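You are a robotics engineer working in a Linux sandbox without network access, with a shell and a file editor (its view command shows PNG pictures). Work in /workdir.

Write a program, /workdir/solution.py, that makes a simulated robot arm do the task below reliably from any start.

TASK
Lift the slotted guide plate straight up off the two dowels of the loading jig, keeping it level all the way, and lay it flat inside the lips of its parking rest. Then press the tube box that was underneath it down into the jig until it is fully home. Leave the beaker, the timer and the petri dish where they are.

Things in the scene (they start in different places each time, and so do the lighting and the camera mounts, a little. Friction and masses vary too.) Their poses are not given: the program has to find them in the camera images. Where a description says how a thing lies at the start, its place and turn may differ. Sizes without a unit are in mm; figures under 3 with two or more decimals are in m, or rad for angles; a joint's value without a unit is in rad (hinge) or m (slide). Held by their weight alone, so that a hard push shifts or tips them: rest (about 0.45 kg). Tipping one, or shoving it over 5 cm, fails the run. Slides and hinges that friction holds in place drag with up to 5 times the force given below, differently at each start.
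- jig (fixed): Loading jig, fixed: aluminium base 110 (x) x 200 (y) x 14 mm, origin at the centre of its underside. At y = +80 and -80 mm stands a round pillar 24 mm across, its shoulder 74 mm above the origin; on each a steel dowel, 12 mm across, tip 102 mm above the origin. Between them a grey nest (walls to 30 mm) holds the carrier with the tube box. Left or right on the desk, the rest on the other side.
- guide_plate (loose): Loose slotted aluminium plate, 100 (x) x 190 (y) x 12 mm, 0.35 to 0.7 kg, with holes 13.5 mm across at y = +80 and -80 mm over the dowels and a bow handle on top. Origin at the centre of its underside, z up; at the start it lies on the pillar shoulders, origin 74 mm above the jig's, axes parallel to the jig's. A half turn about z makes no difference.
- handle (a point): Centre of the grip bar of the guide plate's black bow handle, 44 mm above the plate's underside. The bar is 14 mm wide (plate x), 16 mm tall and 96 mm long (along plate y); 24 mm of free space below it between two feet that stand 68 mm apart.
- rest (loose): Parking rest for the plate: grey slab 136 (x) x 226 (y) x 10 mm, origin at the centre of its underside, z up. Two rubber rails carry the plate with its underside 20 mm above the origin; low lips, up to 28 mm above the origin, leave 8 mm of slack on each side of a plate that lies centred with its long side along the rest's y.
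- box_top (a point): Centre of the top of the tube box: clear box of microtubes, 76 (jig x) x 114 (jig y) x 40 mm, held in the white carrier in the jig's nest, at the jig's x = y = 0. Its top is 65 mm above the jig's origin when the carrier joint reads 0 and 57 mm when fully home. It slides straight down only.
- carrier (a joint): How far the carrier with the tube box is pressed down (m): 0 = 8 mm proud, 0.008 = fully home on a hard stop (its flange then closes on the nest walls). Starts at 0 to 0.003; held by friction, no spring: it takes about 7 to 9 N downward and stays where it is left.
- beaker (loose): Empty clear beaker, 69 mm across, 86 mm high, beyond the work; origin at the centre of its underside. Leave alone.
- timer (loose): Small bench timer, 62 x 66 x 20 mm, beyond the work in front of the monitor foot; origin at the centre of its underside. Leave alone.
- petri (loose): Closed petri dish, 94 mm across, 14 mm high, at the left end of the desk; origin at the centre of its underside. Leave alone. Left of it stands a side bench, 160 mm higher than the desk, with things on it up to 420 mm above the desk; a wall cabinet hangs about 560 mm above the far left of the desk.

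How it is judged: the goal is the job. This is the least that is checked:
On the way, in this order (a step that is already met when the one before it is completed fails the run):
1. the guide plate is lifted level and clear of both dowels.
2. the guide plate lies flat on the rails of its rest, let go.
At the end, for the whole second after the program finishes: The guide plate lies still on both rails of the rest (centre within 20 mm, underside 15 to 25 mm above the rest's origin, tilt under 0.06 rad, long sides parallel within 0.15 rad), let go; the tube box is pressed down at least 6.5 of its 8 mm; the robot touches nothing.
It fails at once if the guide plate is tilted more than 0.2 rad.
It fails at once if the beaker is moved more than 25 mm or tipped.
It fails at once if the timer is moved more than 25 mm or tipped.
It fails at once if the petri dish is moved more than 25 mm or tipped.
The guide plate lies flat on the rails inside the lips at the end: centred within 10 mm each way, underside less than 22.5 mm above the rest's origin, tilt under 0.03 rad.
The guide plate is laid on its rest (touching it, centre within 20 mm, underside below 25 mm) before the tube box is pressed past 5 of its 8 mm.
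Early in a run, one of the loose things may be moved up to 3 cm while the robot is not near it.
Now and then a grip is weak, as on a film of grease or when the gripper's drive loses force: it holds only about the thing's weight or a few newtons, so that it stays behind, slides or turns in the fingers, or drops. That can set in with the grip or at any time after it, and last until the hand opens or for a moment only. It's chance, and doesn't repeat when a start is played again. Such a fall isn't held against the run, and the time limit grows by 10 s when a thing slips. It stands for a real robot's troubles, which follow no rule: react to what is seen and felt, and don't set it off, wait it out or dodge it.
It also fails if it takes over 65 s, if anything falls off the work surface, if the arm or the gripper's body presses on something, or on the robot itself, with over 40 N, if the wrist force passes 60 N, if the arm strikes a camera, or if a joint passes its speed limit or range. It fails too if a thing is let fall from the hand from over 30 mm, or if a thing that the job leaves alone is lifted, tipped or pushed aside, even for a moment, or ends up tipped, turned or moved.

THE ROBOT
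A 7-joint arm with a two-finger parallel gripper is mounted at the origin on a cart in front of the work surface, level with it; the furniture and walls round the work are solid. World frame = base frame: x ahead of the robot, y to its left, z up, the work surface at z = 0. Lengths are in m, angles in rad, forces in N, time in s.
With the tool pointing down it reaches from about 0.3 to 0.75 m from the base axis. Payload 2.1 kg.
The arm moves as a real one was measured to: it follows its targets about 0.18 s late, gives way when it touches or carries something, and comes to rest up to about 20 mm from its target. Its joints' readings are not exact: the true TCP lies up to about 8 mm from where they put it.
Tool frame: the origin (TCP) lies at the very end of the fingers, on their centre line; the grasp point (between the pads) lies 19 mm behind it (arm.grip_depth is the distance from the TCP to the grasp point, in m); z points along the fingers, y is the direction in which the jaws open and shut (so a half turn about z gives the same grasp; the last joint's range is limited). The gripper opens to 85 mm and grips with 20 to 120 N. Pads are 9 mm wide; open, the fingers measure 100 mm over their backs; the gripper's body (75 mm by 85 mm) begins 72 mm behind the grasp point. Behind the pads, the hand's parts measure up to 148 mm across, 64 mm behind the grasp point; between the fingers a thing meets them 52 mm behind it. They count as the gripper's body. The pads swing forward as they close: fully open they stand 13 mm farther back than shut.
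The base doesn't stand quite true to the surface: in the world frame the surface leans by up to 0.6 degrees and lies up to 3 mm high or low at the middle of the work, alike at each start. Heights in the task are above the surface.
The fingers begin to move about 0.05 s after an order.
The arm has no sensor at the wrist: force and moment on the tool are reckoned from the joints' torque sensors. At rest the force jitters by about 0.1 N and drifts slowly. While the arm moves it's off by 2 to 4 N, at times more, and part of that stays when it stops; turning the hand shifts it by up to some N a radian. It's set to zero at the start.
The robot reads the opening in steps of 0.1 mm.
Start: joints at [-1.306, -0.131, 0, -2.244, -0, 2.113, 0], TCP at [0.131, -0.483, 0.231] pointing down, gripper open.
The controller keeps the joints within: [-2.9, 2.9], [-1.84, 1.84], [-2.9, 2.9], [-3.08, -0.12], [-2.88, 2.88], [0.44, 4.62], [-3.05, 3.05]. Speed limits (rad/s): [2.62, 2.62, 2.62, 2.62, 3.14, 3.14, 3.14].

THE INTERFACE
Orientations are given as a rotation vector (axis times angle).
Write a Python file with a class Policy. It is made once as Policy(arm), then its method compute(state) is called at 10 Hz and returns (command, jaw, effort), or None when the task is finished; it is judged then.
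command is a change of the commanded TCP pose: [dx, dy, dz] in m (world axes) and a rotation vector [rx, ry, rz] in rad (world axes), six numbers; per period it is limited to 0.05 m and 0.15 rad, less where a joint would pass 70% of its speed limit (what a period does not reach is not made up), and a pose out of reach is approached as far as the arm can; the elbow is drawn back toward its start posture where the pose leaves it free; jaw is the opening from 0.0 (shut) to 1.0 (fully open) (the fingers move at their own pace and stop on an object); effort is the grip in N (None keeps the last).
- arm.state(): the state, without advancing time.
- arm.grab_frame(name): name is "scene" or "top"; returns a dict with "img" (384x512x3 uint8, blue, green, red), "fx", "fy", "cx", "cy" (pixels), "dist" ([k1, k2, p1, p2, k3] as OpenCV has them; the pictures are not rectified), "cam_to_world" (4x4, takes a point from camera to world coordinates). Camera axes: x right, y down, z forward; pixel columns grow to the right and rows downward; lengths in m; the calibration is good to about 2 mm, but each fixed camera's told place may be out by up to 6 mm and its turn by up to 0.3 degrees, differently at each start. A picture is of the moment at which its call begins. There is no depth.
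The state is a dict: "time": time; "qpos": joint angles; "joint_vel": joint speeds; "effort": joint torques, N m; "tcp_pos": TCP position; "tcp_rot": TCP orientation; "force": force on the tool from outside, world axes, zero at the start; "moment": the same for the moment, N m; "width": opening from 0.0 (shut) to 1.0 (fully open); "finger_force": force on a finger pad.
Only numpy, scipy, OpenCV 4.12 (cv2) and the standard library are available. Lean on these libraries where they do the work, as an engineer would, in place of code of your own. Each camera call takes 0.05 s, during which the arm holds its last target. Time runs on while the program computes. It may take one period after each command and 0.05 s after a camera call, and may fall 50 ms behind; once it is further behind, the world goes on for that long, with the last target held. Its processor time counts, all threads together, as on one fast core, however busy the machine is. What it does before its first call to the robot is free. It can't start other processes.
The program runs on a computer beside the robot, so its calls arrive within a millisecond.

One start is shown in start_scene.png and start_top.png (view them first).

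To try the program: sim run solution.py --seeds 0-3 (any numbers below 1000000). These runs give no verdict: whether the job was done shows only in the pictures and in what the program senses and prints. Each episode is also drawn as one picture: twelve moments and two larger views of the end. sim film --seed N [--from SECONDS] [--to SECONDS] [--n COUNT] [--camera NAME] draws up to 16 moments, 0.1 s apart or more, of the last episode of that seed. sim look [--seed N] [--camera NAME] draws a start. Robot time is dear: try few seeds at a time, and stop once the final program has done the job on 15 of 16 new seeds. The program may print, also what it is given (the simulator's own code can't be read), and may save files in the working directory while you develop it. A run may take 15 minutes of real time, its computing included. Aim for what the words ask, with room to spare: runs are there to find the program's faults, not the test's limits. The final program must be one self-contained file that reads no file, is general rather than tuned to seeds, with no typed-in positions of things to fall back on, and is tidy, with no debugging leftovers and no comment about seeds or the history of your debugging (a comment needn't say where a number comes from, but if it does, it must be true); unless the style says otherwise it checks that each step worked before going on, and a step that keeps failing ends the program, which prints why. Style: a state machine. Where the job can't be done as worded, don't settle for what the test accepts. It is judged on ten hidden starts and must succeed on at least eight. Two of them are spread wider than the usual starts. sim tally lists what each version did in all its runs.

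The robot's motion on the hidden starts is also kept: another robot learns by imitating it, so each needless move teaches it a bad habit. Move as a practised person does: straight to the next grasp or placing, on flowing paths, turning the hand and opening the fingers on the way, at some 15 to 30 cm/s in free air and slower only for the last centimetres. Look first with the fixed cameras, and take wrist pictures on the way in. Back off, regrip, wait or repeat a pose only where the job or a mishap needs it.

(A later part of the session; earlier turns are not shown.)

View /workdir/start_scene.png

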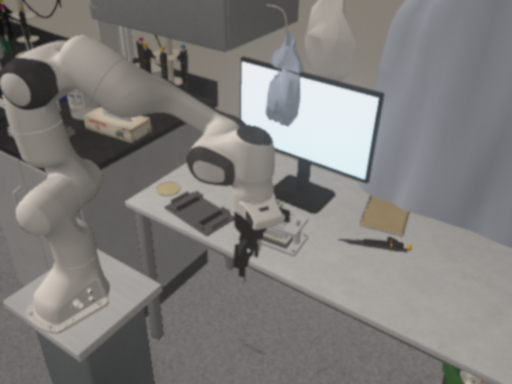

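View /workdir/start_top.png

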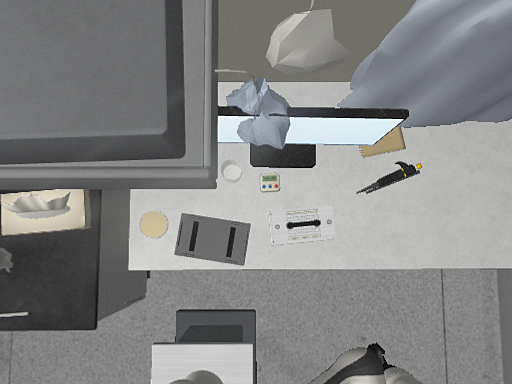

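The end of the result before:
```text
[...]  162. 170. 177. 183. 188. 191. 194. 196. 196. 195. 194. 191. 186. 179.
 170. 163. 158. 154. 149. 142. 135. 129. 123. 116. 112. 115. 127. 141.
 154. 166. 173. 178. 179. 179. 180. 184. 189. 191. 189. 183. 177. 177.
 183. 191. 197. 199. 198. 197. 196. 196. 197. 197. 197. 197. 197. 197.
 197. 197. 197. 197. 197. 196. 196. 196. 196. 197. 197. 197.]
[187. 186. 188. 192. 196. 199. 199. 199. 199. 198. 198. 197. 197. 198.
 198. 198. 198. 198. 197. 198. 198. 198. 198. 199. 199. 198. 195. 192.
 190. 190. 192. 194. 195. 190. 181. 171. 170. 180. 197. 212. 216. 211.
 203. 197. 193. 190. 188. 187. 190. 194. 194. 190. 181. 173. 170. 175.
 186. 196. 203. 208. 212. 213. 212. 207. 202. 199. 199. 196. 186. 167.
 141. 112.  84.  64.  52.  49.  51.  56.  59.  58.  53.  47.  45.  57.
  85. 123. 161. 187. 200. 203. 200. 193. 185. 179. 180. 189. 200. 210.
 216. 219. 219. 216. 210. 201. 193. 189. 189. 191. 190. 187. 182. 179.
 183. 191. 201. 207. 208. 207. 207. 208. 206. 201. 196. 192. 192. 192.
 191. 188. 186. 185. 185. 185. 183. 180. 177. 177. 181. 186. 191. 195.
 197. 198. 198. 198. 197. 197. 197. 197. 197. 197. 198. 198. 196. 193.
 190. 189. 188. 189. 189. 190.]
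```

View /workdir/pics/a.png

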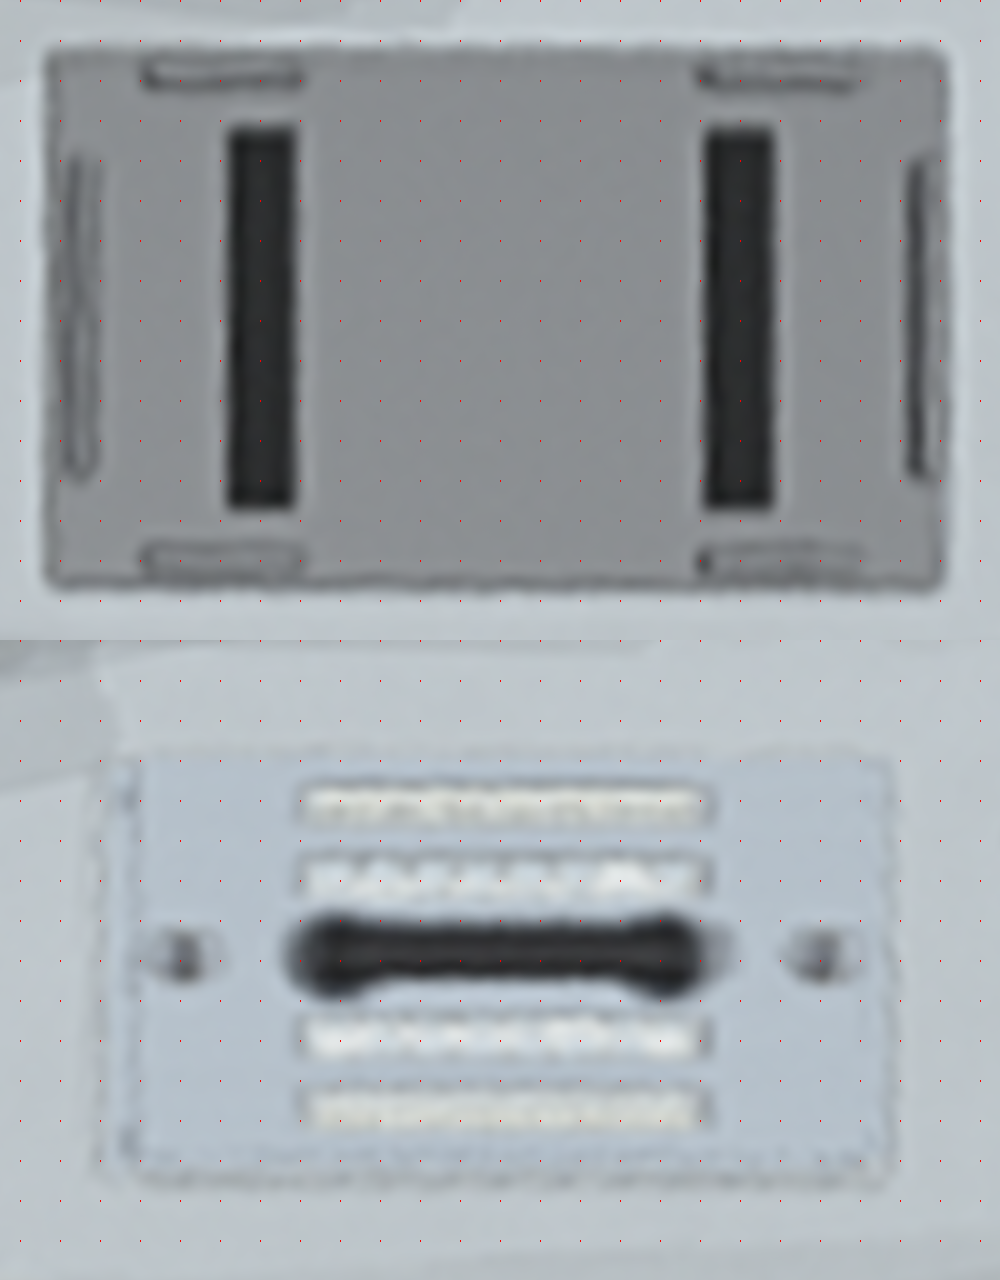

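```bash
cd /workdir; cat > dev/dyn.py <<'E'
import numpy as np, pickle, time
from scipy.spatial.transform import Rotation as R
def down(y): return R.from_euler('z',y-np.pi/2)*R.from_euler('x',np.pi)
class Policy:
    def __init__(s, arm):
        s.arm=arm; s.g=s.run(); s.log=[]
    def run(s):
        s.p=s.st['tcp_pos'].copy(); s.r=R.from_rotvec(s.st['tcp_rot'])
        for p,y,T,H in [((.5,-.35,.19),.2,2.2,1.5),((.5,-.35,.16),.2,.8,1),((.504,-.35,.16),.2,.1,1),((.504,-.346,.16),.2,.1,1),((.5,-.35,.16),.2,.1,1),((.5,-.35,.21),.2,1,1),((.47,-.03,.17),-.1,2,1.5),((.47,-.03,.17),-.08,.1,1),((.49,-.03,.17),-.08,2,.5)]:
            p0,r0=s.p.copy(),s.r; dr=(down(y)*r0.inv()).as_rotvec(); n=round(T*10)
            for i in range(1,n+round(H*10)+1):
                u=min(i/n,1);u=u**3*(10-15*u+6*u*u)
                pn=p0+(np.array(p)-p0)*u; rn=R.from_rotvec(dr*u)*r0
                c=np.r_[pn-s.p,(rn*s.r.inv()).as_rotvec()]; s.p,s.r=pn,rn
                s.log.append((s.st,pn,rn.as_rotvec()))
                yield c,.6,40
        pickle.dump(s.log,open('/workdir/data/dyn.pkl','wb'))
        yield None
    def compute(s, st):
        s.st=st; return next(s.g)
E
sim run dev/dyn.py --seeds 1; cat > dev/pd.py <<'E'
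import pickle,numpy as np
from scipy.spatial.transform import Rotation as R
np.set_printoptions(suppress=True,linewidth=200,formatter={'float':'{:6.1f}'.format})
L=pickle.load(open('data/dyn.pkl','rb'))
for st,p,r in L: print('%.2f'%st['time'],p*1e3,(st['tcp_pos']-p)*1e3,(R.from_rotvec(st['tcp_rot'])*R.from_rotvec(r).inv()).as_rotvec()*1e3,st['force'],st['moment']*100,round(st['width'],3))
E
python3 dev/pd.py
```

```text
seed 1: ran (19.2 s)
  peaks (forces smoothed over 0.04 s; joint_speed as a share of its limit): {'wrist_N': 0.82, 'joint_speed': 0.24}
seed 1 drawn, picture: /workdir/pics/film_21_1.png
1 run
0.00 [ 130.8 -481.0  229.5] [  -0.3   -0.1    0.0] [   0.0    0.0    0.1] [   0.0    0.0    0.0] [   0.2   -0.5    0.2] 1.0
0.10 [ 132.9 -480.3  229.3] [  -2.4   -0.9    0.3] [   0.0    0.0    0.4] [   0.2   -0.1   -0.2] [  -1.3   -0.8    0.1] 0.93
0.20 [ 138.0 -478.5  228.7] [  -7.6   -2.7    0.8] [   0.1    0.0    1.3] [  -0.1   -0.0   -0.3] [   0.0   -0.2   -0.2] 0.755
0.30 [ 147.1 -475.3  227.8] [ -16.5   -5.9    1.8] [   0.2    0.0    3.0] [  -0.3    0.1    0.0] [  -1.0    2.1   -0.3] 0.604
0.40 [ 160.4 -470.5  226.3] [ -28.6  -10.1    3.0] [   0.6    0.2    8.2] [  -0.2    0.5    0.0] [  -0.8    3.4    1.2] 0.6
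0.50 [ 178.1 -464.3  224.4] [ -41.9  -14.7    4.4] [   1.7    1.1   16.1] [  -0.7    0.2    0.4] [  -2.1    6.4   -1.2] 0.6
0.60 [ 199.9 -456.5  222.1] [ -54.7  -18.9    5.9] [   3.4    3.0   20.8] [  -0.0    0.1   -0.9] [   6.7    4.1    6.0] 0.6
0.70 [ 225.3 -447.5  219.4] [ -66.1  -22.4    7.4] [   5.2    6.0   24.3] [  -1.2   -0.6   -1.1] [   5.2    6.1   -3.7] 0.6
0.80 [ 253.6 -437.5  216.4] [ -75.6  -25.4    9.0] [   5.1    9.1   27.4] [  -0.6   -0.1   -0.4] [   1.4    3.5   -0.8] 0.6
0.90 [ 283.9 -426.7  213.1] [ -82.8  -27.8   10.2] [   3.4   11.0   29.9] [   0.1    0.8    0.9] [  -5.7    0.7    2.9] 0.6
1.00 [ 315.2 -415.6  209.8] [ -88.0  -28.7   10.3] [   1.0   11.9   31.7] [  -0.6   -0.3    0.7] [  -5.5    1.4   -3.6] 0.6
1.10 [ 346.6 -404.5  206.4] [ -91.4  -27.6    9.2] [  -1.9   12.8   33.0] [   0.5    0.1   -0.8] [   6.9   -3.3    5.9] 0.6
1.20 [ 376.9 -393.7  203.2] [ -92.4  -25.1    8.1] [  -3.6   12.4   33.1] [   0.0    0.7    0.2] [  -0.2   -1.8    1.5] 0.6
1.30 [ 405.1 -383.7  200.1] [ -89.9  -22.1    7.7] [  -3.8    9.8   32.1] [  -0.1    1.0    0.9] [  -3.8   -2.2   -1.5] 0.6
1.40 [ 430.5 -374.7  197.4] [ -84.3  -18.4    7.6] [  -1.5    4.9   29.8] [   0.6   -0.4   -0.3] [   2.4   -5.5    2.7] 0.6
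1.50 [ 452.4 -366.9  195.1] [ -76.0  -14.0    7.2] [   2.8   -0.5   27.0] [   0.5    0.8   -0.5] [   8.0   -5.3    0.7] 0.6
1.60 [ 470.1 -360.6  193.2] [ -66.2  -10.3    6.2] [   3.9   -3.2   24.9] [   0.7    0.3    0.0] [   1.5   -6.7    2.9] 0.6
1.70 [ 483.4 -355.9  191.8] [ -54.9   -6.9    4.5] [   3.2   -5.0   23.1] [   0.5    0.4   -0.1] [   2.9   -5.4   -0.3] 0.6
1.80 [ 492.4 -352.7  190.8] [ -42.5   -3.6    2.4] [   2.3   -7.4   21.2] [   0.1    1.0   -0.6] [  10.6   -5.9   -4.4] 0.6
1.90 [ 497.6 -350.9  190.3] [ -29.9   -0.5    0.1] [   1.8  -10.3   19.3] [   1.6   -0.3   -0.3] [   1.5   -8.1    6.7] 0.6
2.00 [ 499.7 -350.1  190.0] [ -18.1    2.3   -2.0] [   1.9  -13.6   17.8] [   0.8    0.6    0.8] [  -5.9   -5.5    1.0] 0.6
2.10 [ 500.0 -350.0  190.0] [  -8.6    4.6   -3.6] [   2.6  -16.7   16.7] [   0.6    0.7   -0.7] [   9.7   -6.3   -1.3] 0.6
2.20 [ 500.0 -350.0  190.0] [  -3.0    5.7   -4.5] [   3.7  -18.0   16.0] [   0.4    0.1   -1.1] [   9.1   -4.6   -0.9] 0.6
2.30 [ 500.0 -350.0  190.0] [  -1.0    5.3   -4.7] [   3.5  -17.6   15.6] [   0.1    1.3   -0.3] [   4.4   -1.6   -3.5] 0.6
2.40 [ 500.0 -350.0  190.0] [  -1.0    4.1   -4.4] [   2.1  -16.6   14.4] [   0.1    1.5   -0.5] [   8.0   -1.0    1.3] 0.6
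2.50 [ 500.0 -350.0  190.0] [  -1.4    3.0   -4.1] [   0.4  -15.6   13.0] [  -0.7    1.2   -0.6] [   7.8    1.8   -7.5] 0.6
2.60 [ 500.0 -350.0  190.0] [  -1.6    2.3   -4.0] [  -1.1  -14.5   12.3] [  -0.4    1.2   -0.9] [   9.0    0.5   -4.2] 0.6
2.70 [ 500.0 -350.0  190.0] [  -1.8    2.0   -4.1] [  -2.6  -13.4   12.2] [  -0.6    1.4   -0.5] [   8.4    1.2   -4.3] 0.6
2.80 [ 500.0 -350.0  190.0] [  -1.9    1.8   -4.3] [  -3.9  -12.3   12.3] [  -0.6    1.6   -0.9] [  12.1    0.7   -6.0] 0.6
2.90 [ 500.0 -350.0  190.0] [  -1.9    1.6   -4.4] [  -5.2  -11.2   12.3] [  -0.8    1.4   -0.8] [   9.0    0.4   -8.2] 0.6
3.00 [ 500.0 -350.0  190.0] [  -2.1    1.3   -4.4] [  -6.4  -10.3   12.3] [  -1.0    1.1   -0.5] [   7.8    1.8   -7.6] 0.6
3.10 [ 500.0 -350.0  190.0] [  -2.2    1.0   -4.5] [  -7.7   -9.3   12.1] [  -1.0    1.4   -0.0] [   5.5    2.3   -8.0] 0.6
3.20 [ 500.0 -350.0  190.0] [  -2.3    0.7   -4.6] [  -8.8   -8.5   11.9] [  -0.3    1.3    0.1] [   2.9    0.1   -4.1] 0.6
3.30 [ 500.0 -350.0  190.0] [  -2.5    0.4   -4.6] [ -10.0   -7.6   11.8] [  -0.5    0.8   -0.0] [   4.3    0.0   -4.0] 0.6
3.40 [ 500.0 -350.0  190.0] [  -2.6    0.2   -4.7] [ -11.1   -6.8   11.7] [  -0.7    1.2    0.4] [   1.9    1.0   -6.5] 0.6
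3.50 [ 500.0 -350.0  190.0] [  -2.7   -0.1   -4.7] [ -12.2   -6.0   11.6] [  -0.1    1.5   -0.2] [   6.4   -0.3   -1.6] 0.6
3.60 [ 500.0 -350.0  190.0] [  -2.8   -0.3   -4.7] [ -13.2   -5.2   11.5] [   0.5    1.7   -0.4] [   7.5   -3.0    1.7] 0.6
3.70 [ 500.0 -350.0  189.5] [  -2.9   -0.5   -4.3] [ -14.1   -4.5   11.4] [   0.2    1.5   -0.8] [  12.8   -2.9    0.9] 0.6
3.80 [ 500.0 -350.0  186.9] [  -3.0   -0.7   -1.7] [ -15.1   -3.8   11.3] [   0.2    2.2   -1.2] [  17.1   -2.6   -1.0] 0.6
3.90 [ 500.0 -350.0  181.7] [  -3.2   -0.9    3.4] [ -15.9   -3.0   11.2] [  -0.2    2.0   -0.5] [  10.6   -1.3   -1.6] 0.6
4.00 [ 500.0 -350.0  175.0] [  -3.3   -1.0    9.9] [ -16.6   -2.1   11.1] [  -0.2    1.9   -0.4] [  10.9   -1.8   -3.1] 0.6
4.10 [ 500.0 -350.0  168.3] [  -3.7   -1.0   15.2] [ -15.9    0.3   11.1] [   0.1    1.8   -1.0] [  16.6   -3.2    1.0] 0.6
4.20 [ 500.0 -350.0  163.1] [  -4.5   -0.5   16.7] [ -12.8    5.4   11.1] [   0.0   -0.3    0.2] [   0.7   -3.4    0.8] 0.6
4.30 [ 500.0 -350.0  160.5] [  -5.2   -0.0   13.8] [  -8.5   11.4   11.1] [  -0.4    1.0    0.4] [   0.7   -1.1   -2.3] 0.6
4.40 [ 500.0 -350.0  160.0] [  -4.7   -0.3    8.0] [  -6.3   13.9   11.2] [   0.1    0.2   -0.3] [   3.7   -4.2    0.8] 0.6
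4.50 [ 500.0 -350.0  160.0] [  -4.0   -0.8    2.4] [  -5.0   15.2   11.1] [   1.0   -0.5    0.0] [  -1.9   -6.8    7.4] 0.6
4.60 [ 500.0 -350.0  160.0] [  -3.7   -1.1   -1.2] [  -4.4   16.5   11.0] [  -0.1    0.4   -0.0] [  -4.0   -3.0   -2.3] 0.6
4.70 [ 500.0 -350.0  160.0] [  -3.7   -1.3   -2.4] [  -4.5   17.4   10.9] [  -0.5    0.4    0.1] [  -1.8   -3.3   -3.4] 0.6
4.80 [ 500.0 -350.0  160.0] [  -3.7   -1.3   -2.4] [  -4.9   17.4   10.5] [  -0.0    1.0    0.5] [  -2.1   -3.2   -1.5] 0.6
4.90 [ 500.0 -350.0  160.0] [  -3.6   -1.3   -2.4] [  -5.0   17.4   10.0] [  -0.1    0.5    1.1] [  -6.2   -3.0   -1.0] 0.6
5.00 [ 500.0 -350.0  160.0] [  -3.6   -1.3   -2.5] [  -5.1   17.4    9.5] [  -0.2    0.1    0.7] [  -4.8   -3.8   -1.5] 0.6
5.10 [ 500.0 -350.0  160.0] [  -3.5   -1.3   -2.5] [  -5.2   17.5    8.9] [   0.0    0.6    0.7] [  -6.2   -3.8    0.3] 0.6
5.20 [ 500.0 -350.0  160.0] [  -3.5   -1.2   -2.5] [  -5.3   17.6    8.4] [   0.1    0.7    1.1] [  -8.1   -3.4   -0.2] 0.6
5.30 [ 500.0 -350.0  160.0] [  -3.6   -1.2   -2.6] [  -5.3   17.7    7.8] [   0.1    0.7    1.1] [  -6.8   -3.8   -0.9] 0.6
5.40 [ 500.0 -350.0  160.0] [  -3.5   -1.2   -2.6] [  -5.4   17.7    7.3] [   0.1    0.7    1.4] [  -8.6   -3.3   -0.1] 0.6
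5.50 [ 504.0 -350.0  160.0] [  -7.5   -1.2   -2.6] [  -5.4   17.8    6.8] [  -0.0    0.5    1.3] [  -9.3   -3.0   -1.1] 0.6
5.60 [ 504.0 -350.0  160.0] [  -7.5   -1.2   -2.7] [  -5.5   17.9    6.4] [  -0.4    0.7    1.2] [  -8.7   -1.8   -3.3] 0.6
5.70 [ 504.0 -350.0  160.0] [  -7.1   -0.8   -2.7] [  -5.7   17.6    6.9] [  -0.4    0.3    1.1] [  -9.1   -1.7   -3.9] 0.6
5.80 [ 504.0 -350.0  160.0] [  -6.4    0.0   -2.6] [  -5.8   17.3    8.1] [   0.1   -0.2    0.7] [  -6.2   -4.3    0.4] 0.6
5.90 [ 504.0 -350.0  160.0] [  -6.0    0.6   -2.7] [  -5.9   17.2    8.9] [  -0.4    0.4    0.4] [  -1.2   -2.8   -4.6] 0.6
6.00 [ 504.0 -350.0  160.0] [  -5.9    0.7   -2.7] [  -6.0   17.3    8.7] [  -1.1    0.3    0.5] [  -2.3   -1.9   -7.6] 0.6
6.10 [ 504.0 -350.0  160.0] [  -6.0    0.6   -2.7] [  -6.0   17.3    8.1] [  -0.6    0.6    0.5] [  -0.8   -3.3   -4.4] 0.6
6.20 [ 504.0 -350.0  160.0] [  -6.1    0.4   -2.7] [  -6.1   17.4    7.4] [  -1.1    0.7    0.3] [   0.1   -1.4   -9.6] 0.6
6.30 [ 504.0 -350.0  160.0] [  -6.1    0.4   -2.7] [  -6.2   17.4    6.9] [  -1.2    0.7    0.1] [   1.3   -0.7  -11.5] 0.6
6.40 [ 504.0 -350.0  160.0] [  -6.1    0.4   -2.7] [  -6.2   17.5    6.6] [  -1.5    0.6    0.3] [   0.2   -0.9  -12.5] 0.6
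6.50 [ 504.0 -350.0  160.0] [  -6.1    0.4   -2.8] [  -6.2   17.5    6.3] [  -1.0    0.6    0.1] [   1.4   -1.4   -9.6] 0.6
6.60 [ 504.0 -346.0  160.0] [  -6.1   -3.6   -2.8] [  -6.3   17.5    6.0] [  -0.7    0.9    0.0] [   2.2   -1.9   -7.2] 0.6
6.70 [ 504.0 -346.0  160.0] [  -6.0   -3.5   -2.8] [  -6.3   17.6    5.8] [  -1.0    0.7    0.2] [  -1.3   -1.2   -8.0] 0.6
6.80 [ 504.0 -346.0  160.0] [  -5.6   -2.8   -2.8] [  -6.0   17.4    6.6] [   0.2    0.6   -0.1] [   0.2   -4.2    1.6] 0.6
6.90 [ 504.0 -346.0  160.0] [  -4.6   -1.5   -2.8] [  -5.7   17.2    8.6] [   0.4    0.9   -0.5] [   7.2   -6.9    3.2] 0.6
7.00 [ 504.0 -346.0  160.0] [  -4.1   -0.7   -2.8] [  -5.6   17.1    9.9] [   1.5    0.9    0.4] [  -1.3   -8.5   12.1] 0.6
7.10 [ 504.0 -346.0  160.0] [  -3.9   -0.5   -2.8] [  -5.7   17.2   10.0] [   1.2    0.2    0.0] [  -0.4   -8.3    9.2] 0.6
7.20 [ 504.0 -346.0  160.0] [  -4.1   -0.7   -2.8] [  -5.7   17.3    9.5] [   0.8   -0.1    0.0] [  -0.0   -6.1    6.8] 0.6
7.30 [ 504.0 -346.0  160.0] [  -4.2   -0.9   -2.8] [  -5.8   17.3    8.8] [   0.4    0.1   -0.1] [   0.0   -5.8    3.7] 0.6
7.40 [ 504.0 -346.0  160.0] [  -4.3   -1.0   -2.8] [  -5.8   17.4    8.3] [   0.5   -0.0    0.3] [  -3.2   -5.2    3.1] 0.6
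7.50 [ 504.0 -346.0  160.0] [  -4.3   -1.0   -2.9] [  -5.8   17.4    8.1] [   0.1    0.2    0.4] [  -2.9   -3.9    0.7] 0.6
7.60 [ 504.0 -346.0  160.0] [  -4.3   -0.9   -2.9] [  -5.9   17.5    8.0] [   0.2    0.1    0.4] [  -3.2   -5.1    1.0] 0.6
7.70 [ 500.0 -350.0  160.0] [  -0.2    3.1   -2.9] [  -5.9   17.5    7.8] [   0.4   -0.0    0.3] [  -3.2   -4.8    2.7] 0.6
7.80 [ 500.0 -350.0  160.0] [  -0.3    3.1   -2.9] [  -5.9   17.5    7.6] [   0.5    0.2    0.7] [  -3.6   -6.4    3.2] 0.6
7.90 [ 500.0 -350.0  160.0] [  -1.1    2.0   -2.9] [  -6.4   17.9    5.4] [   0.6    0.2   -0.0] [   1.4   -6.0    4.5] 0.6
8.00 [ 500.0 -350.0  160.0] [  -2.5   -0.1   -2.9] [  -7.2   18.5    1.6] [   1.2   -0.1    0.6] [  -5.3   -7.0   11.1] 0.6
8.10 [ 500.0 -350.0  160.0] [  -3.3   -1.2   -2.9] [  -7.5   18.8   -0.8] [   0.4    0.4    0.8] [  -5.6   -5.2    3.1] 0.6
8.20 [ 500.0 -350.0  160.0] [  -3.5   -1.5   -2.9] [  -7.4   18.8   -1.4] [   0.7    0.9    0.8] [  -4.6   -4.9    4.9] 0.6
8.30 [ 500.0 -350.0  160.0] [  -3.4   -1.4   -2.9] [  -7.3   18.6   -1.5] [   0.5    0.7    0.8] [  -4.9   -5.2    3.4] 0.6
8.40 [ 500.0 -350.0  160.0] [  -3.4   -1.3   -2.9] [  -7.1   18.6   -1.6] [   0.5    0.8    0.8] [  -4.4   -5.0    2.4] 0.6
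8.50 [ 500.0 -350.0  160.0] [  -3.4   -1.3   -2.9] [  -7.0   18.5   -1.6] [   0.5    0.8    0.9] [  -4.6   -4.8    2.0] 0.6
8.60 [ 500.0 -350.0  160.0] [  -3.3   -1.2   -2.9] [  -7.0   18.5   -1.7] [   0.2    0.9    0.8] [  -4.0   -4.1    1.6] 0.6
8.70 [ 500.0 -350.0  160.0] [  -3.3   -1.2   -2.9] [  -7.0   18.5   -1.8] [   0.1    0.8    0.8] [  -4.6   -4.5    0.6] 0.6
8.80 [ 500.0 -350.0  160.4] [  -3.3   -1.2   -3.4] [  -7.0   18.5   -1.9] [   0.0    0.9    0.7] [  -4.4   -3.9    0.0] 0.6
8.90 [ 500.0 -350.0  162.9] [  -3.3   -1.2   -5.8] [  -7.0   18.5   -2.0] [   0.2    0.8    1.1] [  -5.9   -3.9   -0.2] 0.6
9.00 [ 500.0 -350.0  168.2] [  -3.3   -1.2  -11.1] [  -7.0   18.5   -2.1] [   0.1    0.8    1.0] [  -4.4   -4.2   -0.7] 0.6
9.10 [ 500.0 -350.0  175.9] [  -3.3   -1.2  -18.8] [  -7.0   18.5   -2.2] [   0.1    0.8    0.8] [  -3.9   -3.3    0.6] 0.6
9.20 [ 500.0 -350.0  185.0] [  -3.2   -1.3  -27.5] [  -7.4   18.0   -2.3] [   0.3    0.9    0.7] [  -6.1   -3.1    2.2] 0.6
9.30 [ 500.0 -350.0  194.1] [  -2.1   -2.0  -33.9] [ -10.3   13.9   -2.5] [  -0.0    1.8   -0.8] [   8.9   -2.7   -1.9] 0.6
9.40 [ 500.0 -350.0  201.8] [  -0.4   -3.3  -35.4] [ -14.9    7.6   -2.8] [  -0.4    0.8   -1.3] [  10.2   -3.6   -4.9] 0.6
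9.50 [ 500.0 -350.0  207.1] [   0.2   -3.8  -31.8] [ -16.9    5.3   -3.3] [   0.5    0.2    0.4] [  -3.2   -3.3    3.7] 0.6
9.60 [ 500.0 -350.0  209.6] [   0.3   -3.9  -24.3] [ -18.1    4.1   -3.9] [   0.5    0.8    0.0] [   5.7   -3.5    2.2] 0.6
9.70 [ 500.0 -350.0  210.0] [   0.2   -3.9  -15.8] [ -19.2    2.9   -4.4] [   0.2    1.2    0.6] [   3.3   -2.9    0.9] 0.6
9.80 [ 500.0 -350.0  210.0] [   0.2   -3.8   -9.8] [ -20.1    1.8   -4.6] [  -1.4   -0.0    0.5] [   2.2    1.1  -10.7] 0.6
9.90 [ 500.0 -350.0  210.0] [   0.2   -3.8   -7.1] [ -20.5    1.2   -4.8] [  -1.0    0.7   -0.5] [  11.9    0.5   -8.1] 0.6
10.00 [ 500.0 -350.0  210.0] [   0.1   -3.7   -6.9] [ -20.4    1.4   -4.8] [  -0.9    0.3   -1.2] [  12.4   -0.3   -7.8] 0.6
10.10 [ 500.0 -350.0  210.0] [  -0.0   -3.7   -6.9] [ -20.3    1.7   -4.8] [  -0.8    0.3   -0.8] [   9.1   -1.6   -5.1] 0.6
10.20 [ 500.0 -350.0  210.0] [  -0.0   -3.7   -6.9] [ -20.3    1.8   -4.9] [  -0.2    0.1   -0.6] [   7.2   -2.7   -2.5] 0.6
10.30 [ 500.0 -350.0  210.0] [  -0.1   -3.7   -6.9] [ -20.3    1.9   -5.0] [  -0.3    0.1   -0.8] [   8.5   -2.5   -2.3] 0.6
10.40 [ 500.0 -350.0  210.0] [  -0.1   -3.7   -6.9] [ -20.3    1.9   -5.0] [  -0.2    0.2   -0.7] [   7.9   -2.0   -1.8] 0.6
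10.50 [ 500.0 -350.0  210.0] [  -0.1   -3.7   -6.9] [ -20.3    1.9   -5.1] [  -0.2    0.2   -0.5] [   7.3   -2.1   -1.0] 0.6
10.60 [ 500.0 -350.0  210.0] [  -0.1   -3.7   -6.9] [ -20.3    1.9   -5.1] [  -0.1    0.2   -0.6] [   8.2   -3.0   -2.1] 0.6
10.70 [ 500.0 -350.0  210.0] [  -0.1   -3.7   -6.9] [ -20.3    1.9   -5.1] [  -0.1    0.2   -0.6] [   8.5   -2.6   -0.7] 0.6
10.80 [ 500.0 -349.6  210.0] [  -0.0   -4.0   -6.9] [ -20.3    1.9   -4.8] [  -0.1    0.1   -0.6] [   7.1   -2.6   -0.3] 0.6
10.90 [ 499.7 -347.3  209.7] [   0.2   -6.4   -6.6] [ -20.3    2.0   -2.6] [   0.1    0.1   -0.6] [   7.1   -3.6    1.6] 0.6
11.00 [ 499.2 -341.5  208.9] [   0.8  -12.1   -5.9] [ -20.2    2.0    2.8] [   0.2    0.1   -0.7] [   7.9   -2.1    1.9] 0.6
11.10 [ 498.3 -331.5  207.7] [   2.1  -21.6   -4.6] [ -19.8    1.9   12.9] [  -0.0    0.5   -0.9] [  10.7   -2.4    0.1] 0.6
11.20 [ 496.9 -316.9  205.9] [   4.5  -34.3   -2.9] [ -18.6    1.8   28.9] [  -0.4   -0.7    0.1] [  -2.0    0.7   -2.0] 0.6
11.30 [ 495.1 -297.8  203.5] [   8.0  -49.0   -1.1] [ -16.0    2.3   49.8] [   0.8   -0.9   -0.4] [  -1.9   -6.9    6.3] 0.6
11.40 [ 492.9 -274.7  200.6] [  10.3  -62.8   -0.1] [ -11.6    7.2   65.1] [  -0.2   -1.1    0.6] [ -12.4   -3.7   -2.3] 0.6
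11.50 [ 490.5 -248.4  197.3] [  11.3  -74.1    0.9] [  -5.9   15.5   76.5] [   0.3   -0.5    0.2] [  -9.6   -4.5    1.9] 0.6
11.60 [ 487.8 -219.8  193.7] [  12.9  -82.4    2.4] [  -1.8   20.9   85.6] [  -0.4   -0.4   -1.0] [   3.0   -5.9   -3.4] 0.6
11.70 [ 485.0 -190.0  190.0] [  15.1  -87.5    3.9] [  -0.3   22.5   92.5] [  -0.3   -0.1   -0.3] [   0.3   -6.9   -3.8] 0.6
11.80 [ 482.2 -160.2  186.3] [  16.7  -89.2    4.9] [  -0.1   23.3   96.8] [  -0.5   -0.8   -0.7] [   0.8   -6.4   -4.5] 0.6
11.90 [ 479.5 -131.6  182.7] [  17.3  -87.2    5.2] [   0.0   23.9   98.2] [  -0.4   -0.6   -0.0] [  -2.7   -6.7   -2.5] 0.6
12.00 [ 477.1 -105.3  179.4] [  17.0  -82.1    5.0] [  -0.1   24.5   96.5] [   0.2   -0.7   -0.3] [   0.2   -7.4    0.8] 0.6
12.10 [ 474.9  -82.2  176.5] [  15.7  -74.1    4.3] [  -0.5   24.9   91.8] [  -0.2   -0.2   -1.1] [   8.2   -8.7   -2.0] 0.6
12.20 [ 473.1  -63.1  174.1] [  13.7  -64.0    3.2] [  -1.5   25.2   84.4] [  -0.8    0.2   -0.1] [   2.1   -4.7   -6.1] 0.6
12.30 [ 471.7  -48.5  172.3] [  11.3  -52.3    1.8] [  -2.8   25.3   74.9] [  -0.2    0.0    0.8] [  -3.4   -4.2    0.1] 0.6
12.40 [ 470.8  -38.5  171.1] [   8.7  -40.0    0.3] [  -4.3   25.3   63.9] [  -0.7    0.3    0.1] [   3.8   -4.8   -4.6] 0.6
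12.50 [ 470.3  -32.7  170.3] [   6.3  -28.0   -1.3] [  -5.8   25.2   52.4] [  -1.3    0.6    0.6] [   0.1   -0.8   -9.3] 0.6
12.60 [ 470.0  -30.4  170.0] [   4.2  -17.4   -2.8] [  -7.0   25.1   41.6] [  -1.7    0.5    0.1] [   4.3   -1.9  -11.7] 0.6
12.70 [ 470.0  -30.0  170.0] [   2.6   -9.4   -4.0] [  -8.0   25.0   32.8] [  -1.6    0.4   -0.1] [   6.3   -3.0  -11.4] 0.6
12.80 [ 470.0  -30.0  170.0] [   1.7   -5.2   -4.7] [  -8.7   24.9   27.1] [  -1.7    0.0   -0.7] [   8.1   -5.2  -12.2] 0.6
12.90 [ 470.0  -30.0  170.0] [   1.3   -3.5   -5.1] [  -9.0   24.9   24.3] [  -0.4    0.1   -0.6] [   5.2   -7.8   -2.7] 0.6
13.00 [ 470.0  -30.0  170.0] [   1.3   -3.1   -5.3] [  -8.9   24.9   22.8] [  -0.5   -0.8   -0.3] [   0.3   -7.0   -1.4] 0.6
13.10 [ 470.0  -30.0  170.0] [   1.3   -3.2   -5.2] [  -8.4   24.7   21.9] [  -0.7   -0.6   -0.2] [   0.1   -6.4   -4.4] 0.6
13.20 [ 470.0  -30.0  170.0] [   1.3   -3.3   -5.1] [  -7.7   24.5   21.2] [  -1.3   -0.9    0.1] [  -2.8   -4.4   -7.4] 0.6
13.30 [ 470.0  -30.0  170.0] [   1.3   -3.3   -5.1] [  -7.0   24.3   20.7] [  -1.1   -0.4    0.2] [  -2.9   -5.3   -5.3] 0.6
13.40 [ 470.0  -30.0  170.0] [   1.3   -3.2   -5.0] [  -6.3   24.2   20.3] [  -0.8   -0.9    0.4] [  -5.7   -4.7   -3.1] 0.6
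13.50 [ 470.0  -30.0  170.0] [   1.3   -3.0   -5.0] [  -5.7   24.1   20.0] [  -0.8   -0.2    0.7] [  -7.1   -2.8   -5.1] 0.6
13.60 [ 470.0  -30.0  170.0] [   1.3   -2.8   -5.0] [  -5.0   24.0   19.7] [  -0.6   -0.4    0.4] [  -3.8   -5.3   -3.3] 0.6
13.70 [ 470.0  -30.0  170.0] [   1.3   -2.6   -5.0] [  -4.4   23.9   19.5] [  -0.7   -0.3    0.0] [  -1.8   -5.7   -3.6] 0.6
13.80 [ 470.0  -30.0  170.0] [   1.3   -2.5   -4.9] [  -3.8   23.8   19.2] [  -0.4   -0.1   -0.3] [   2.0   -7.5   -2.2] 0.6
13.90 [ 470.0  -30.0  170.0] [   1.3   -2.4   -4.9] [  -3.2   23.7   18.9] [  -0.9    0.3   -0.6] [   3.4   -6.9   -6.8] 0.6
14.00 [ 470.0  -30.0  170.0] [   1.3   -2.2   -4.9] [  -2.7   23.7   18.6] [  -0.7    0.1   -0.5] [   3.1   -7.4   -6.6] 0.6
14.10 [ 470.0  -30.0  170.0] [   1.3   -2.1   -4.9] [  -2.2   23.6   18.4] [  -1.1    0.2   -0.4] [   1.8   -6.6   -7.5] 0.6
14.20 [ 470.0  -30.0  170.0] [   1.3   -2.0   -4.9] [  -1.6   23.5   18.1] [  -0.6    0.3   -0.3] [   1.9   -6.3   -6.0] 0.6
14.30 [ 470.0  -30.0  170.0] [   1.3   -1.9   -4.9] [  -1.4   23.5   -2.1] [  -1.0    0.1   -0.4] [   2.0   -6.7   -7.6] 0.6
14.40 [ 470.0  -30.0  170.0] [   1.3   -1.8   -4.9] [  -0.9   23.4   -2.2] [  -1.4   -0.0   -0.3] [   0.5   -5.1  -10.6] 0.6
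14.50 [ 470.0  -30.0  170.0] [   1.3   -1.4   -4.8] [  -0.4   23.3   -1.6] [  -1.6    0.1   -0.7] [   3.4   -5.2  -12.0] 0.6
14.60 [ 470.0  -30.0  170.0] [   1.3   -0.7   -4.8] [   0.0   23.3   -0.3] [  -0.8    0.5   -0.6] [   4.5   -7.5   -7.3] 0.6
14.70 [ 470.0  -30.0  170.0] [   1.4   -0.3   -4.8] [   0.4   23.2    0.4] [  -0.8    0.4   -0.3] [   2.4   -6.5   -8.8] 0.6
14.80 [ 470.0  -30.0  170.0] [   1.4   -0.2   -4.8] [   0.8   23.2    0.5] [  -1.0    0.2   -0.3] [   0.4   -5.7   -8.0] 0.6
14.90 [ 470.0  -30.0  170.0] [   1.4   -0.2   -4.8] [   1.2   23.1    0.4] [  -1.1    0.5   -0.3] [   1.3   -6.1   -9.7] 0.6
15.00 [ 470.0  -30.0  170.0] [   1.4   -0.2   -4.8] [   1.6   23.1    0.2] [  -1.1    0.1   -0.3] [   0.1   -5.5   -8.9] 0.6
15.10 [ 470.0  -30.0  170.0] [   1.3   -0.1   -4.8] [   2.0   23.0    0.2] [  -1.2   -0.3   -0.0] [  -2.2   -5.1   -8.9] 0.6
15.20 [ 470.0  -30.0  170.0] [   1.3   -0.1   -4.8] [   2.4   23.0    0.2] [  -1.1   -0.2   -0.2] [  -0.9   -4.6   -8.2] 0.6
15.30 [ 470.0  -30.0  170.0] [   1.3    0.0   -4.8] [   2.7   23.0    0.3] [  -1.4   -0.1   -0.6] [   1.8   -5.7  -10.3] 0.6
15.40 [ 470.0  -30.0  170.0] [   1.3    0.1   -4.8] [   3.1   22.9    0.3] [  -1.1   -0.1   -0.5] [   1.2   -6.0   -7.8] 0.6
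15.50 [ 470.2  -30.0  170.0] [   1.2    0.1   -4.8] [   3.4   22.9    0.3] [  -1.0   -0.5   -0.5] [  -0.0   -6.2   -6.3] 0.6
15.60 [ 470.5  -30.0  170.0] [   0.8    0.2   -4.7] [   3.7   22.9    0.4] [  -1.2   -0.6   -0.6] [   1.1   -6.7   -7.7] 0.6
15.70 [ 471.2  -30.0  170.0] [   0.2    0.3   -4.7] [   4.0   22.8    0.4] [  -1.4   -0.7   -0.7] [   0.3   -6.2  -10.0] 0.6
15.80 [ 472.1  -30.0  170.0] [  -0.6    0.3   -4.7] [   4.2   22.6    0.4] [  -1.5   -0.3   -0.8] [   2.6   -5.1  -10.7] 0.6
15.90 [ 473.3  -30.0  170.0] [  -1.7    0.4   -4.7] [   4.5   22.2    0.5] [  -1.9   -0.3   -1.0] [   5.0   -5.8  -14.6] 0.6
16.00 [ 474.7  -30.0  170.0] [  -3.0    0.5   -4.6] [   4.7   21.7    0.6] [  -2.2   -0.6   -0.7] [   1.3   -2.5  -15.0] 0.6
16.10 [ 476.3  -30.0  170.0] [  -4.4    0.6   -4.6] [   4.9   20.9    0.7] [  -2.1   -1.0   -0.0] [  -4.4   -1.2  -14.3] 0.6
16.20 [ 478.1  -30.0  170.0] [  -5.9    0.7   -4.5] [   5.1   20.0    0.9] [  -2.5   -0.9   -0.2] [  -4.3   -1.1  -15.2] 0.6
16.30 [ 480.0  -30.0  170.0] [  -7.5    0.8   -4.4] [   5.2   18.9    1.1] [  -2.3   -0.3   -0.2] [  -2.1   -1.4  -16.5] 0.6
16.40 [ 481.9  -30.0  170.0] [  -9.0    0.9   -4.3] [   5.3   17.6    1.4] [  -2.2   -1.2   -0.3] [  -3.9   -1.0  -14.3] 0.6
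16.50 [ 483.7  -30.0  170.0] [ -10.3    1.0   -4.1] [   5.4   16.3    1.6] [  -2.0   -0.7   -0.3] [  -1.6   -1.6  -12.6] 0.6
16.60 [ 485.3  -30.0  170.0] [ -11.6    1.1   -4.0] [   5.5   15.0    1.9] [  -2.1   -0.3    0.1] [  -5.2   -0.4  -14.8] 0.6
16.70 [ 486.7  -30.0  170.0] [ -12.5    1.3   -3.7] [   5.6   13.8    2.1] [  -2.7   -0.7    0.3] [  -7.0    2.6  -16.2] 0.6
16.80 [ 487.9  -30.0  170.0] [ -12.8    1.4   -2.9] [   5.7   11.9    2.4] [  -2.2   -1.0    0.2] [  -6.9    0.8  -12.8] 0.6
16.90 [ 488.8  -30.0  170.0] [ -12.4    1.4   -2.2] [   5.8   10.1    2.6] [  -1.6   -0.3   -0.4] [   0.4   -2.8  -10.7] 0.6
17.00 [ 489.5  -30.0  170.0] [ -11.7    1.5   -1.8] [   6.1    9.0    2.8] [  -2.2   -0.5   -0.1] [  -1.7   -0.2  -15.4] 0.6
17.10 [ 489.8  -30.0  170.0] [ -10.9    1.5   -1.9] [   6.4    8.8    3.0] [  -1.8   -0.2   -0.1] [  -1.7   -2.1  -13.1] 0.6
17.20 [ 490.0  -30.0  170.0] [ -10.0    1.6   -2.1] [   6.8    8.9    3.1] [  -1.7    0.6   -0.0] [  -0.6   -1.0  -16.4] 0.6
17.30 [ 490.0  -30.0  170.0] [  -9.3    1.6   -2.4] [   7.1    9.1    3.1] [  -1.8   -0.1    0.1] [  -4.8   -0.9  -12.2] 0.6
17.40 [ 490.0  -30.0  170.0] [  -8.8    1.6   -2.5] [   7.4    9.3    3.1] [  -1.3   -0.2   -0.3] [  -0.5   -3.6   -9.2] 0.6
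17.50 [ 490.0  -30.0  170.0] [  -8.5    1.7   -2.6] [   7.5    9.3    3.2] [  -1.2   -0.2   -0.4] [  -1.1   -3.2   -8.4] 0.6
17.60 [ 490.0  -30.0  170.0] [  -8.4    1.7   -2.6] [   7.7    9.2    3.2] [  -1.2   -0.1   -0.1] [  -1.3   -3.0   -9.5] 0.6
17.70 [ 490.0  -30.0  170.0] [  -8.4    1.7   -2.5] [   7.8    9.1    3.2] [  -1.4    0.1   -0.4] [   0.0   -3.0  -11.9] 0.6
17.80 [ 490.0  -30.0  170.0] [  -8.4    1.7   -2.5] [   7.9    9.1    3.2] [  -1.6    0.3   -0.1] [  -1.0   -1.7  -12.4] 0.6
```

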